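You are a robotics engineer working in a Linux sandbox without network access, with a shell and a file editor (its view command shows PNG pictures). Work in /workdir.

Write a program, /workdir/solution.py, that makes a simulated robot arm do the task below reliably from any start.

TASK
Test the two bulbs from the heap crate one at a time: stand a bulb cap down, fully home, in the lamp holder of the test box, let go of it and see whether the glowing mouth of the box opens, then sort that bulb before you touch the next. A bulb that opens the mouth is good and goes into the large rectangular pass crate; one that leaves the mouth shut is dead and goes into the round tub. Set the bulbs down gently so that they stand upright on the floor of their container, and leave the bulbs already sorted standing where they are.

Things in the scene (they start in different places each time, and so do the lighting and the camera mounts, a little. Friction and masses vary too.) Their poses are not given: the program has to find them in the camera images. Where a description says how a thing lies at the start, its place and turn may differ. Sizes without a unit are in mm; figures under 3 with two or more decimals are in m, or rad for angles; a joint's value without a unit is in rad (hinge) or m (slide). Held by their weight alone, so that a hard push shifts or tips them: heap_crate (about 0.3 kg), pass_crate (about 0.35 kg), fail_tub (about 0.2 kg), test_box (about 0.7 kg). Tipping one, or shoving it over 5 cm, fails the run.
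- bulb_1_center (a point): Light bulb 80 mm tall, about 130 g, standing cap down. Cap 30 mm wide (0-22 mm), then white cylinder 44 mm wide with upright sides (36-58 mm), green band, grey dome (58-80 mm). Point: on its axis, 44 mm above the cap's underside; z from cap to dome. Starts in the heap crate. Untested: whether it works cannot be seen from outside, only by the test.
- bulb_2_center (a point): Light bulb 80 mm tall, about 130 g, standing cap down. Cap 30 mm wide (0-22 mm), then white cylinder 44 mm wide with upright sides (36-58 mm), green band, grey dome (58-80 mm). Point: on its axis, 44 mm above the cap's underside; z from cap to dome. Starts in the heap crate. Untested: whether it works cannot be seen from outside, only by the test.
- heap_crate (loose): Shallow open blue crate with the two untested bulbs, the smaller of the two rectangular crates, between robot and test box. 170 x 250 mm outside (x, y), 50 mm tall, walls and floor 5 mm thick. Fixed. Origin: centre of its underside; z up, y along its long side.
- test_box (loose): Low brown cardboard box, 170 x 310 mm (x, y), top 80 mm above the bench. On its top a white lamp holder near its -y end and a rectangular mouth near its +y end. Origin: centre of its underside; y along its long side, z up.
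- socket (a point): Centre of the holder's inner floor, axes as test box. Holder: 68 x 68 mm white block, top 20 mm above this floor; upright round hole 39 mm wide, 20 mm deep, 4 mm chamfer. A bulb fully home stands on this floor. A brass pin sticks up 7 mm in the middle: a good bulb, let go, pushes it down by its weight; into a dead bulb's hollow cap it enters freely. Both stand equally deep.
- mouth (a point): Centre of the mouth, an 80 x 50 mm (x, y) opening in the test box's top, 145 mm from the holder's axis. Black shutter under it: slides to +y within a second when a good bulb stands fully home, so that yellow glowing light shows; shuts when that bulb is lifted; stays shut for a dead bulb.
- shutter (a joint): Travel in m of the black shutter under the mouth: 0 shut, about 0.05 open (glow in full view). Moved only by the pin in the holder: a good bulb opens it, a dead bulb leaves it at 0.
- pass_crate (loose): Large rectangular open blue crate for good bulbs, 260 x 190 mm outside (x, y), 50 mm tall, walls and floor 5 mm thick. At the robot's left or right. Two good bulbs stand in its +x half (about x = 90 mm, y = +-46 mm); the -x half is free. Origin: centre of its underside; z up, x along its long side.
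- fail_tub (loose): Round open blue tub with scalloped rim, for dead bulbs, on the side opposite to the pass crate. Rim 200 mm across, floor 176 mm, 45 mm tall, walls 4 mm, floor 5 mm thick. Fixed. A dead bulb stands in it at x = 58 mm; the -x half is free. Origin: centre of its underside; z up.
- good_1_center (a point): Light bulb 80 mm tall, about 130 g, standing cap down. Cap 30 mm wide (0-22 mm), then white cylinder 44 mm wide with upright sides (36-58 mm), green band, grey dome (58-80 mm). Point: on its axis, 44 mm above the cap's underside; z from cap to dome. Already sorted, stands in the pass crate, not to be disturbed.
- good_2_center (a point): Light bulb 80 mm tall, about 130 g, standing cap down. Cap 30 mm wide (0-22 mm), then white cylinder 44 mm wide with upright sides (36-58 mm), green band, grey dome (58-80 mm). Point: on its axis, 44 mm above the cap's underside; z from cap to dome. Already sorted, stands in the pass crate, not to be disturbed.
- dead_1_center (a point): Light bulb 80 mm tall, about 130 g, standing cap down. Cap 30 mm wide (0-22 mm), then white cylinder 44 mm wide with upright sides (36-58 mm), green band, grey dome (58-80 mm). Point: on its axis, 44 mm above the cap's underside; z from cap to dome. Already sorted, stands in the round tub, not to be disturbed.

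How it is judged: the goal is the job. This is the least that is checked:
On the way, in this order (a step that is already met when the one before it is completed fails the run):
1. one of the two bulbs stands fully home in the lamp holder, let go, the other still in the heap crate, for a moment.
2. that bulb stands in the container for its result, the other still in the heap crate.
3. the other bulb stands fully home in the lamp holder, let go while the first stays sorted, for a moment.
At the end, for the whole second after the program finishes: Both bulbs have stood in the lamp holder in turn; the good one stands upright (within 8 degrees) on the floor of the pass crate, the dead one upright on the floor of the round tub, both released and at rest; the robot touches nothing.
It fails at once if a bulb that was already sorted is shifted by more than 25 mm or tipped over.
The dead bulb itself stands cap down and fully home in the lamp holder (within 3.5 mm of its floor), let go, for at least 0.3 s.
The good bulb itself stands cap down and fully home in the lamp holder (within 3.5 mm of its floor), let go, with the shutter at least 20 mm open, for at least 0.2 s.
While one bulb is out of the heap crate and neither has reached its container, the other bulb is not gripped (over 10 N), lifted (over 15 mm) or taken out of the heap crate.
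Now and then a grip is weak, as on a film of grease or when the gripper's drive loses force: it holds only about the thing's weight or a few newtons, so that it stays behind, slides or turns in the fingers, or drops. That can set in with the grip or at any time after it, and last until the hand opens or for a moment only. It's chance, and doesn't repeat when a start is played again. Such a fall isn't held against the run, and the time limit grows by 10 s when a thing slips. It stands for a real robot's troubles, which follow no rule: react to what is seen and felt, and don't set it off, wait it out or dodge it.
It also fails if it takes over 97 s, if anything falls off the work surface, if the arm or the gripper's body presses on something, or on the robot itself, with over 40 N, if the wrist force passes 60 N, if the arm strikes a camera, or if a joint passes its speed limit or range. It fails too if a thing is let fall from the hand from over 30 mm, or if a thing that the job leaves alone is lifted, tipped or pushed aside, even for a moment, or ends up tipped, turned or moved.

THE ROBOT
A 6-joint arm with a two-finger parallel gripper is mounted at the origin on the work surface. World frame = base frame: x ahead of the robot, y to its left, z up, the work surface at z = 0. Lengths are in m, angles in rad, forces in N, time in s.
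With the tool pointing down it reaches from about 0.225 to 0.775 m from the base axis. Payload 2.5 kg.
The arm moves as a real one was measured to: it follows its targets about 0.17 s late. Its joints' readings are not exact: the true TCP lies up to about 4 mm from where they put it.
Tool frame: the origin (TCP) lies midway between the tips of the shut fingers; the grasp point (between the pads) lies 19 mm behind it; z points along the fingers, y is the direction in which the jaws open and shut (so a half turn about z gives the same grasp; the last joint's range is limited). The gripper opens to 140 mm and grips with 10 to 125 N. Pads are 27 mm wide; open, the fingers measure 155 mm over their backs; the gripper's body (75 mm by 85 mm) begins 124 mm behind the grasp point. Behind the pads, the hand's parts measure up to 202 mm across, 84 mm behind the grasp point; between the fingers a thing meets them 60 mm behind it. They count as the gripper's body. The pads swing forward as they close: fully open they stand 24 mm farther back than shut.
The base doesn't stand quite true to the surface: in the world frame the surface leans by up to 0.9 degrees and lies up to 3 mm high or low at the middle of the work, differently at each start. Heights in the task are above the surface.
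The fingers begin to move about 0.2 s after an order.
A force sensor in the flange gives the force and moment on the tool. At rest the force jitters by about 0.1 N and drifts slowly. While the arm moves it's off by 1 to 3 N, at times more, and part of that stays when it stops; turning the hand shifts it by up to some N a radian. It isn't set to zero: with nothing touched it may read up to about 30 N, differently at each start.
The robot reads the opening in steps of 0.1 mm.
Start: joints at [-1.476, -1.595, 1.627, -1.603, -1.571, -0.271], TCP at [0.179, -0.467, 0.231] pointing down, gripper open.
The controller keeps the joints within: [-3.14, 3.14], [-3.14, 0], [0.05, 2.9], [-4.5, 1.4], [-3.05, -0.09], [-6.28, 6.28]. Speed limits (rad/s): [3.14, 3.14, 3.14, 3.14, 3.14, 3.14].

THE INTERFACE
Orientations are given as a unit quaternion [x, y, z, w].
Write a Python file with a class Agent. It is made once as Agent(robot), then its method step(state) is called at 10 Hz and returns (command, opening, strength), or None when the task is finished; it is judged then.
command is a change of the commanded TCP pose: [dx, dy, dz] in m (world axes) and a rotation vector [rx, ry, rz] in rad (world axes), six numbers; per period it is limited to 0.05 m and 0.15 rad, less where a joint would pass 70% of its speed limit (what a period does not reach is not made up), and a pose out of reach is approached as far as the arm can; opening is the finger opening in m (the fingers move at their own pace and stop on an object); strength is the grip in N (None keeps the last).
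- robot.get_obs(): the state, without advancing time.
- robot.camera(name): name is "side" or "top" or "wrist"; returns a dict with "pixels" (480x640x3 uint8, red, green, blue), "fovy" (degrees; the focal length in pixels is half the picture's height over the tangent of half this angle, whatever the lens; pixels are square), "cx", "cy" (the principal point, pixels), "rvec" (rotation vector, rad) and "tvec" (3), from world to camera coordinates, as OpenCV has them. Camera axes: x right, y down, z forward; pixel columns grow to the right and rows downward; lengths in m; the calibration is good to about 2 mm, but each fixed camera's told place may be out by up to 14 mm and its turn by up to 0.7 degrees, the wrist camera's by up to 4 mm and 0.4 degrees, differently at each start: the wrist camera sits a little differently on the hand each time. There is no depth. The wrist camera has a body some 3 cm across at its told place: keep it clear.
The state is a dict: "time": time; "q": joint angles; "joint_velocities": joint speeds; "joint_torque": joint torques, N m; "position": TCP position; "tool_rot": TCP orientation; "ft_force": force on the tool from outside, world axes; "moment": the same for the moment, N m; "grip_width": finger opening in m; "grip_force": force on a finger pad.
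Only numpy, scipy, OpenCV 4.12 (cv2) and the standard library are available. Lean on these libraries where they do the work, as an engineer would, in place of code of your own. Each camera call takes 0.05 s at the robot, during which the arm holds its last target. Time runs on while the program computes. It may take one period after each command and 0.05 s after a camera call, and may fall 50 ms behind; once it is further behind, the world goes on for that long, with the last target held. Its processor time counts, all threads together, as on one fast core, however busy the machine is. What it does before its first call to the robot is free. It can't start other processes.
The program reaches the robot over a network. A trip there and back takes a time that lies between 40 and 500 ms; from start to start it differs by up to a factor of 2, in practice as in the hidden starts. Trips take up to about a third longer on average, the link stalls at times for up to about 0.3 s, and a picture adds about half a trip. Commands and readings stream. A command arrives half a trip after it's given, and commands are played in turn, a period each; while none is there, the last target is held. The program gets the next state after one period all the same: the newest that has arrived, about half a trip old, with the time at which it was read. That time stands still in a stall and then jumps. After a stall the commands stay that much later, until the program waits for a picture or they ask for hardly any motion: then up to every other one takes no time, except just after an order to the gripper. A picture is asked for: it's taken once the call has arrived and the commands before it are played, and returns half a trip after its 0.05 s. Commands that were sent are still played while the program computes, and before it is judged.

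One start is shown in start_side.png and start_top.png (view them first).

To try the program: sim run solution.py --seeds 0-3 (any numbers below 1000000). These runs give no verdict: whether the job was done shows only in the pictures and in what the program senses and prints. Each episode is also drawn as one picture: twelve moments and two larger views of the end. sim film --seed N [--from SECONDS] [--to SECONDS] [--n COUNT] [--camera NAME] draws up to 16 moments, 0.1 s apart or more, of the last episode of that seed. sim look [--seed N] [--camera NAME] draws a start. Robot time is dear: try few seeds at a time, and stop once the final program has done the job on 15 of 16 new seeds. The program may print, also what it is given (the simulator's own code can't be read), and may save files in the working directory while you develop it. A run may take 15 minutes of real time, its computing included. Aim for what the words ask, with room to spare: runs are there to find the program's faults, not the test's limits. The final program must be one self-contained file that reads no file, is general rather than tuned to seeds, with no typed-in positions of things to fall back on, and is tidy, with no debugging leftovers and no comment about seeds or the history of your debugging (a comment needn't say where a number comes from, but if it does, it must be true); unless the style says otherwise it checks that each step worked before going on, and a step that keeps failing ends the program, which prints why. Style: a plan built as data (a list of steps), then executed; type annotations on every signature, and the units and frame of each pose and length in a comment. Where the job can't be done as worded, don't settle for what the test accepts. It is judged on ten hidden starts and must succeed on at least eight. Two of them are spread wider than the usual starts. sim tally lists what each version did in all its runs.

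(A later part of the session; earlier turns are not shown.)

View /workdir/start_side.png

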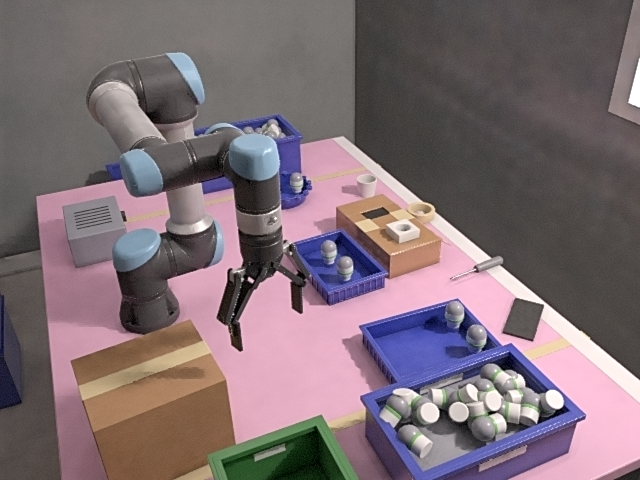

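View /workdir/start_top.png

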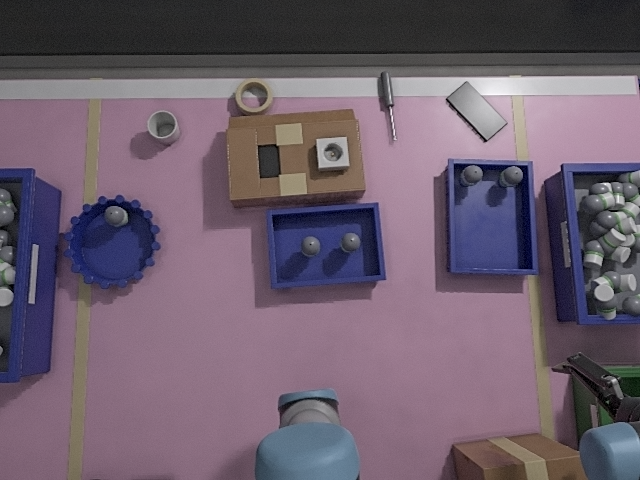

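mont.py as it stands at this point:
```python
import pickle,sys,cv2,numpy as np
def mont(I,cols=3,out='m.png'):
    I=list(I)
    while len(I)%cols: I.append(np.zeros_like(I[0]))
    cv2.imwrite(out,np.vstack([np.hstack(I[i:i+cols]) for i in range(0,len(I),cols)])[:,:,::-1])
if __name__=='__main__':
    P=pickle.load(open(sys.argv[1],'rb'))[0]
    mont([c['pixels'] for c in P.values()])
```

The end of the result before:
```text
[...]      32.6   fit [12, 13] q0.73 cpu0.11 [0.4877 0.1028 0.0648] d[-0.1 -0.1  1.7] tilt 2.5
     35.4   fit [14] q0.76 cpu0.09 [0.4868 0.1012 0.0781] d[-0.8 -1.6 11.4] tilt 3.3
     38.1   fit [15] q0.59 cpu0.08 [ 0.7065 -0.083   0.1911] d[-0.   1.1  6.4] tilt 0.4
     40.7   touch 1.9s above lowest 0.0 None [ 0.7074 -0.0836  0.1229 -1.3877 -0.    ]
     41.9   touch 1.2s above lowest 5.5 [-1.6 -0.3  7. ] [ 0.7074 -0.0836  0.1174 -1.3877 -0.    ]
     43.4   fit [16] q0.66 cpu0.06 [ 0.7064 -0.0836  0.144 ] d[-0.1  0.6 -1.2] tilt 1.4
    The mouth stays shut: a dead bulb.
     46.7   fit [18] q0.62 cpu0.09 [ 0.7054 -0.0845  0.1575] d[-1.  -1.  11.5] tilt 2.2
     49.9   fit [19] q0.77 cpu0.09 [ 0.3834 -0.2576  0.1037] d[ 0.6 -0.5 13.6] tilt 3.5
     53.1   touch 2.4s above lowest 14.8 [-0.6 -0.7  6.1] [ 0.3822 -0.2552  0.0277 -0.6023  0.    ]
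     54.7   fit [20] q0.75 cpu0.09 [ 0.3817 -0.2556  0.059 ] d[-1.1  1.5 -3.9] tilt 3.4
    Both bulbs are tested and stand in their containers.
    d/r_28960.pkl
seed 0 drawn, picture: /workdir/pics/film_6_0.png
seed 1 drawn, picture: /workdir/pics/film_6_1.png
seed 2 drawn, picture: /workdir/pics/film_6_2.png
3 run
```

View /workdir/pics/film_6_0.png

```bash
cd /workdir; python3 -c "
import pickle,cv2,numpy as np
from mont import mont
np.set_printoptions(precision=4,suppress=True,linewidth=200)
D=pickle.load(open('d/r_28960.pkl','rb'))
mont([D['pics'][i]['pixels'] for i in (6,7,8,10,17,20)])
print(D['pics'][8]['pixels'][380:440:8,305])
for st,h,o,hd in D['log']:
  if 7.5<st['time']<18.5: print('%.2f'%st['time'],h[:3],st['position'],st['ft_force'].round(1),o,round(st['grip_width'],4),round(st['grip_force'],1))
"
```

View /workdir/m.png

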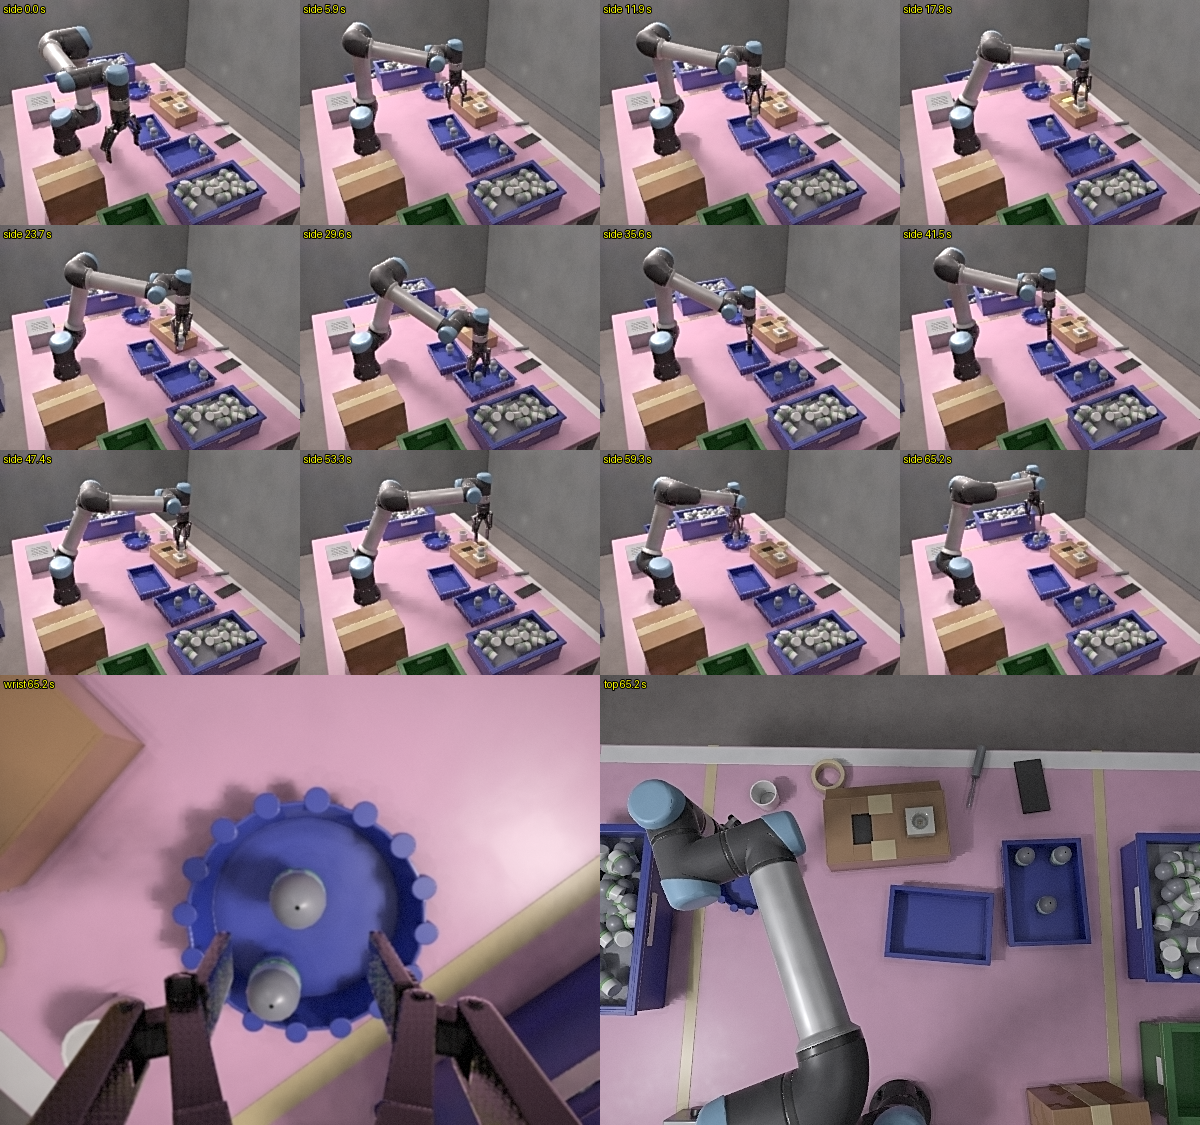

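```text
[[159 130  85]
 [255 237 145]
 [254 235 144]
 [255 236 145]
 [255 234 143]
 [254 233 142]
 [ 94  81  38]
 [149 115  86]]
7.57 [ 0.4582 -0.1422  0.1387] [ 0.4584 -0.1397  0.1387] [ 5.5  5.3 -9.6] 0.072 0.0721 0.0
7.67 [ 0.4582 -0.1422  0.1387] [ 0.4583 -0.1414  0.1387] [  5.6   5.8 -10.4] 0.072 0.0721 0.0
8.09 [ 0.4615 -0.1443  0.1387] [ 0.4582 -0.1422  0.1387] [ 5.8  6.1 -9.8] 0.072 0.0721 0.0
8.19 [ 0.4649 -0.1464  0.1387] [ 0.4586 -0.1424  0.1387] [ 5.5  6.1 -9.5] 0.072 0.0721 0.0
8.28 [ 0.4649 -0.1464  0.1336] [ 0.4604 -0.1435  0.1387] [ 4.9  5.5 -9.6] 0.072 0.0721 0.0
8.38 [ 0.4649 -0.1464  0.1194] [ 0.463  -0.1452  0.1384] [ 4.5  5.  -8.7] 0.072 0.0721 0.0
8.49 [ 0.4649 -0.1464  0.0989] [ 0.4645 -0.1461  0.1342] [ 5.4  5.  -8.2] 0.072 0.0721 0.0
8.59 [ 0.4649 -0.1464  0.076 ] [ 0.4651 -0.1465  0.1237] [ 5.2  4.7 -9.1] 0.072 0.0721 0.0
8.68 [ 0.4649 -0.1464  0.0555] [ 0.4652 -0.1466  0.1089] [ 5.   4.4 -9.5] 0.072 0.0721 0.0
8.78 [ 0.4649 -0.1464  0.0413] [ 0.4654 -0.1467  0.0912] [ 7.1  4.7 -9.2] 0.072 0.0721 0.0
8.89 [ 0.4649 -0.1464  0.0362] [ 0.4652 -0.1467  0.0676] [ 4.6  4.3 -9.8] 0.072 0.0721 0.0
8.98 [ 0.4649 -0.1464  0.0362] [ 0.465  -0.1465  0.0524] [ 4.7  4.3 -9.3] 0.072 0.0721 0.0
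9.09 [ 0.4649 -0.1464  0.0362] [ 0.4647 -0.1463  0.0417] [ 4.3  4.6 -9.7] 0.072 0.0721 0.0
9.19 [ 0.4649 -0.1464  0.0362] [ 0.4648 -0.1464  0.0379] [ 5.1  4.2 -9.1] 0.072 0.0721 0.0
9.28 [ 0.4649 -0.1464  0.0362] [ 0.4648 -0.1464  0.0367] [ 5.2  4.9 -8.6] 0.072 0.0721 0.0
9.39 [ 0.4649 -0.1464  0.0362] [ 0.4648 -0.1464  0.0363] [ 5.   5.3 -8.8] 0.0 0.0721 0.0
9.45 [ 0.4649 -0.1464  0.0362] [ 0.4649 -0.1464  0.0363] [ 5.3  4.9 -9.1] 0.0 0.0721 0.0
9.59 [ 0.4649 -0.1464  0.0362] [ 0.4649 -0.1464  0.0362] [ 5.3  4.9 -9. ] 0.0 0.0721 0.0
9.68 [ 0.4649 -0.1464  0.0362] [ 0.4649 -0.1464  0.0362] [ 5.4  4.8 -9.2] 0.0 0.0517 0.0
9.79 [ 0.4649 -0.1464  0.0362] [ 0.4651 -0.1465  0.0364] [ 5.2  4.8 -6.3] 0.0 0.0427 24.8
9.88 [ 0.4649 -0.1464  0.0362] [ 0.4651 -0.1465  0.0364] [ 5.5  4.4 -6.5] 0.0 0.0427 24.8
9.99 [ 0.4649 -0.1464  0.0379] [ 0.4651 -0.1465  0.0364] [ 5.4  4.6 -6.1] 0.0 0.0427 24.8
10.09 [ 0.4649 -0.1464  0.0422] [ 0.465  -0.1465  0.0365] [ 5.4  4.7 -9.3] 0.0 0.0427 24.7
10.17 [ 0.4649 -0.1464  0.0464] [ 0.4648 -0.1463  0.037 ] [  5.2   5.2 -10.6] 0.0 0.0427 24.7
10.29 [ 0.4649 -0.1464  0.0482] [ 0.4647 -0.1463  0.0403] [  5.4   4.2 -11.1] 0.0 0.0427 24.7
10.39 [ 0.4649 -0.1464  0.0482] [ 0.4648 -0.1464  0.0439] [  5.1   5.3 -11.7] 0.0 0.0427 24.7
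10.49 [ 0.4649 -0.1464  0.0482] [ 0.4649 -0.1464  0.0465] [  5.1   5.  -11.3] 0.0 0.0427 24.7
10.58 [ 0.4649 -0.1464  0.0482] [ 0.4648 -0.1464  0.0475] [  5.1   5.1 -11.1] 0.0 0.0427 24.7
10.94 [ 0.4649 -0.1464  0.0544] [ 0.4648 -0.1463  0.0481] [  5.3   5.  -10.8] 0.0 0.0427 24.7
11.03 [ 0.4649 -0.1464  0.0718] [ 0.4647 -0.1463  0.0486] [  5.1   4.8 -11.5] 0.0 0.0427 24.7
11.14 [ 0.4649 -0.1464  0.097 ] [ 0.4646 -0.1462  0.0531] [  3.8   4.6 -12.1] 0.0 0.0427 24.7
11.24 [ 0.4649 -0.1464  0.1249] [ 0.4647 -0.1463  0.065 ] [  4.7   5.1 -13. ] 0.0 0.0427 24.7
11.33 [ 0.4649 -0.1464  0.1501] [ 0.465  -0.1465  0.083 ] [  4.1   4.7 -12.3] 0.0 0.0427 24.7
11.45 [ 0.4649 -0.1464  0.1675] [ 0.4654 -0.1468  0.1118] [  5.2   4.2 -12.5] 0.0 0.0427 24.7
11.54 [ 0.4649 -0.1464  0.1737] [ 0.4656 -0.1469  0.1347] [  5.6   4.1 -11.5] 0.0 0.0427 24.7
11.65 [ 0.4697 -0.1441  0.1737] [ 0.4656 -0.1468  0.1559] [ 5.6  4.8 -8.8] 0.0 0.0427 24.7
11.73 [ 0.4838 -0.1374  0.1737] [ 0.4654 -0.1466  0.1656] [  5.8   3.9 -10. ] 0.0 0.0427 24.7
11.85 [ 0.506  -0.1269  0.1737] [ 0.4684 -0.145   0.1715] [  3.6   3.6 -10.6] 0.0 0.0427 24.7
11.93 [ 0.5346 -0.1134  0.1737] [ 0.4756 -0.1416  0.173 ] [  4.8   3.7 -10.5] 0.0 0.0427 24.7
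12.03 [ 0.5671 -0.098   0.1737] [ 0.4912 -0.1344  0.1738] [  3.4   3.6 -11.7] 0.0 0.0427 24.7
12.14 [ 0.6011 -0.082   0.1737] [ 0.5162 -0.123   0.1742] [  4.4   3.9 -11.5] 0.0 0.0427 24.7
12.24 [ 0.6336 -0.0666  0.1737] [ 0.545  -0.1098  0.1745] [  4.    5.6 -10.9] 0.0 0.0427 24.7
12.35 [ 0.6622 -0.0531  0.1737] [ 0.5798 -0.0937  0.1747] [  5.    5.8 -11.2] 0.0 0.0427 24.7
12.43 [ 0.6844 -0.0425  0.1737] [ 0.607  -0.0809  0.1747] [  4.3   6.1 -10.3] 0.0 0.0427 24.7
12.54 [ 0.6985 -0.0359  0.1737] [ 0.6402 -0.065   0.1746] [  5.    6.2 -10.1] 0.0 0.0427 24.7
12.65 [ 0.7033 -0.0336  0.1737] [ 0.6679 -0.0514  0.1742] [  5.6   6.  -10.3] 0.0 0.0427 24.7
12.75 [ 0.7033 -0.0336  0.1719] [ 0.6864 -0.0421  0.1738] [ 4.2  5.7 -9.7] 0.0 0.0427 24.7
12.85 [ 0.7033 -0.0336  0.17  ] [ 0.697  -0.0367  0.1734] [  4.4   5.5 -10.3] 0.0 0.0427 24.7
12.94 [ 0.7033 -0.0336  0.17  ] [ 0.7011 -0.0346  0.1725] [  4.4   4.9 -10.6] 0.0 0.0427 24.7
13.05 [ 0.7033 -0.0336  0.17  ] [ 0.7026 -0.0339  0.171 ] [  4.5   4.9 -10.5] 0.0 0.0427 24.7
13.15 [ 0.7033 -0.0336  0.17  ] [ 0.703  -0.0337  0.1702] [  4.7   5.  -10.5] 0.0 0.0427 24.7
13.49 [ 0.7033 -0.0336  0.1664] [ 0.7032 -0.0336  0.1699] [  3.7   5.1 -10.3] 0.0 0.0427 24.7
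13.61 [ 0.7034 -0.0335  0.1575] [ 0.7033 -0.0336  0.1695] [ 4.2  5.1 -9.9] 0.0 0.0427 24.7
13.71 [ 0.7034 -0.0334  0.1486] [ 0.7033 -0.0336  0.1672] [ 4.2  4.8 -9.9] 0.0 0.0427 24.7
13.80 [ 0.7034 -0.0334  0.1449] [ 0.7034 -0.0335  0.1623] [ 4.1  4.7 -9.3] 0.0 0.0427 24.7
13.91 [ 0.7034 -0.0334  0.1449] [ 0.7034 -0.0335  0.1541] [  3.8   5.2 -10.2] 0.0 0.0427 24.7
14.00 [ 0.7034 -0.0334  0.1449] [ 0.7033 -0.0334  0.1487] [  4.5   6.1 -10.3] 0.0 0.0427 24.7
14.11 [ 0.7034 -0.0334  0.1449] [ 0.7033 -0.0334  0.1459] [  4.1   5.7 -10.3] 0.0 0.0427 24.7
14.19 [ 0.7034 -0.0334  0.1449] [ 0.7033 -0.0334  0.1452] [  4.2   5.2 -10.2] 0.0 0.0427 24.7
14.31 [ 0.7034 -0.0334  0.1429] [ 0.7033 -0.0334  0.1449] [  4.1   5.5 -10.2] 0.0 0.0427 24.7
14.41 [ 0.7034 -0.0334  0.1409] [ 0.7034 -0.0334  0.1447] [ 4.   5.5 -9.9] 0.0 0.0427 24.7
14.48 [ 0.7034 -0.0334  0.1397] [ 0.7034 -0.0334  0.1441] [  4.1   5.4 -10. ] 0.0 0.0427 24.7
14.60 [ 0.7034 -0.0334  0.1391] [ 0.7034 -0.0334  0.1422] [  4.3   5.5 -10.4] 0.0 0.0427 24.7
14.71 [ 0.7034 -0.0334  0.1372] [ 0.7033 -0.0334  0.1405] [  4.3   5.4 -10.8] 0.0 0.0427 24.7
14.81 [ 0.7034 -0.0334  0.1355] [ 0.7033 -0.0334  0.1395] [  4.7   5.6 -10.1] 0.0 0.0427 24.7
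14.90 [ 0.7034 -0.0334  0.1345] [ 0.7034 -0.0334  0.1382] [  4.1   4.9 -10.5] 0.0 0.0427 24.7
14.99 [ 0.7034 -0.0334  0.1332] [ 0.7033 -0.0334  0.1367] [  4.5   5.5 -10.4] 0.0 0.0427 24.7
15.11 [ 0.7034 -0.0334  0.1317] [ 0.7033 -0.0334  0.1351] [  4.2   5.5 -10.3] 0.0 0.0427 24.7
15.19 [ 0.7034 -0.0334  0.1301] [ 0.7033 -0.0334  0.1341] [ 4.3  5.6 -9.9] 0.0 0.0427 24.7
15.31 [ 0.7034 -0.0334  0.1291] [ 0.7034 -0.0334  0.1325] [  4.1   5.  -10.3] 0.0 0.0427 24.7
15.40 [ 0.7034 -0.0334  0.1275] [ 0.7033 -0.0334  0.1311] [  4.1   5.  -10.5] 0.0 0.0427 24.7
15.51 [ 0.7034 -0.0334  0.1261] [ 0.7033 -0.0334  0.1297] [  3.9   4.9 -10.6] 0.0 0.0427 24.7
15.60 [ 0.7034 -0.0334  0.1259] [ 0.7033 -0.0334  0.1284] [  4.4   4.3 -10.2] 0.0 0.0427 24.7
15.70 [ 0.7034 -0.0334  0.1259] [ 0.7034 -0.0334  0.1271] [  4.9   5.6 -10.1] 0.0 0.0427 24.8
15.81 [ 0.7034 -0.0334  0.1259] [ 0.7033 -0.0334  0.1262] [  4.7   5.2 -10.4] 0.0 0.0427 24.8
15.90 [ 0.7034 -0.0334  0.1259] [ 0.7033 -0.0334  0.126 ] [  4.6   5.6 -10.4] 0.0 0.0427 24.8
16.01 [ 0.7034 -0.0334  0.1249] [ 0.7033 -0.0334  0.1259] [  4.4   6.  -10.2] 0.0 0.0427 24.8
16.09 [ 0.7034 -0.0334  0.1239] [ 0.7034 -0.0334  0.1258] [ 4.4  5.8 -9.9] 0.0 0.0427 24.8
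16.21 [ 0.7034 -0.0334  0.1233] [ 0.7034 -0.0334  0.1253] [  4.2   5.5 -10.4] 0.0 0.0427 24.8
16.31 [ 0.7034 -0.0334  0.1228] [ 0.7034 -0.0334  0.1245] [ 4.1  5.1 -9.9] 0.0 0.0427 24.8
16.40 [ 0.7034 -0.0334  0.122 ] [ 0.7034 -0.0334  0.1238] [  3.6   5.3 -10.1] 0.0 0.0427 24.8
16.49 [ 0.7034 -0.0334  0.1213] [ 0.7034 -0.0334  0.1232] [  4.4   5.5 -10.1] 0.0 0.0427 24.8
16.61 [ 0.7034 -0.0334  0.1207] [ 0.7034 -0.0334  0.1224] [  4.7   5.9 -10.5] 0.0 0.0427 24.8
16.71 [ 0.7034 -0.0334  0.1199] [ 0.7034 -0.0334  0.1217] [  4.4   6.1 -10. ] 0.0 0.0427 24.8
16.81 [ 0.7034 -0.0334  0.1192] [ 0.7034 -0.0334  0.1211] [ 3.4  6.1 -7.3] 0.0 0.0427 25.0
16.90 [ 0.7034 -0.0334  0.1186] [ 0.7036 -0.0334  0.121 ] [ 3.4  6.  -2.1] 0.0 0.0427 25.3
17.00 [ 0.7034 -0.0334  0.121 ] [ 0.7038 -0.0335  0.1209] [2.2 5.5 2.9] 0.0 0.0427 25.7
17.11 [ 0.7034 -0.0334  0.121 ] [ 0.704  -0.0336  0.1209] [1.6 6.  6.1] 0.072 0.0427 25.9
17.21 [ 0.7034 -0.0334  0.121 ] [ 0.7039 -0.0335  0.1211] [ 5.5  5.4 -4.9] 0.072 0.0427 25.2
17.30 [ 0.7034 -0.0334  0.121 ] [ 0.7037 -0.0335  0.1211] [ 4.7  4.9 -7.5] 0.072 0.0427 25.0
17.40 [ 0.7034 -0.0334  0.121 ] [ 0.7035 -0.0334  0.121 ] [ 4.1  4.9 -9.3] 0.072 0.0568 0.0
17.50 [ 0.7034 -0.0334  0.121 ] [ 0.7034 -0.0334  0.121 ] [ 4.2  4.6 -9.5] 0.072 0.0719 0.0
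17.60 [ 0.7034 -0.0334  0.1274] [ 0.7034 -0.0334  0.121 ] [ 4.4  4.4 -9.9] 0.072 0.0721 0.0
17.70 [ 0.7034 -0.0334  0.1447] [ 0.7034 -0.0334  0.1211] [  4.3   5.  -10.1] 0.072 0.0721 0.0
17.80 [ 0.7034 -0.0334  0.1684] [ 0.7033 -0.0334  0.1236] [  4.3   5.8 -10.4] 0.072 0.0721 0.0
17.91 [ 0.7034 -0.0334  0.1921] [ 0.7033 -0.0334  0.1339] [  4.5   5.8 -11.6] 0.072 0.0721 0.0
18.00 [ 0.7034 -0.0334  0.2095] [ 0.7035 -0.0334  0.1499] [  3.7   6.4 -10.8] 0.072 0.0721 0.0
18.11 [ 0.7034 -0.0334  0.2158] [ 0.7039 -0.0335  0.1733] [  4.1   5.5 -10.3] 0.072 0.0721 0.0
18.18 [ 0.7022 -0.0342  0.2158] [ 0.704  -0.0335  0.1889] [  3.5   4.4 -10.5] 0.072 0.0721 0.0
18.31 [ 0.7022 -0.0342  0.2158] [ 0.7039 -0.0336  0.2072] [ 4.4  4.6 -8.6] 0.072 0.0721 0.0
18.38 [ 0.7022 -0.0342  0.2158] [ 0.7035 -0.0337  0.2118] [ 4.4  5.7 -8.5] 0.072 0.0721 0.0
```

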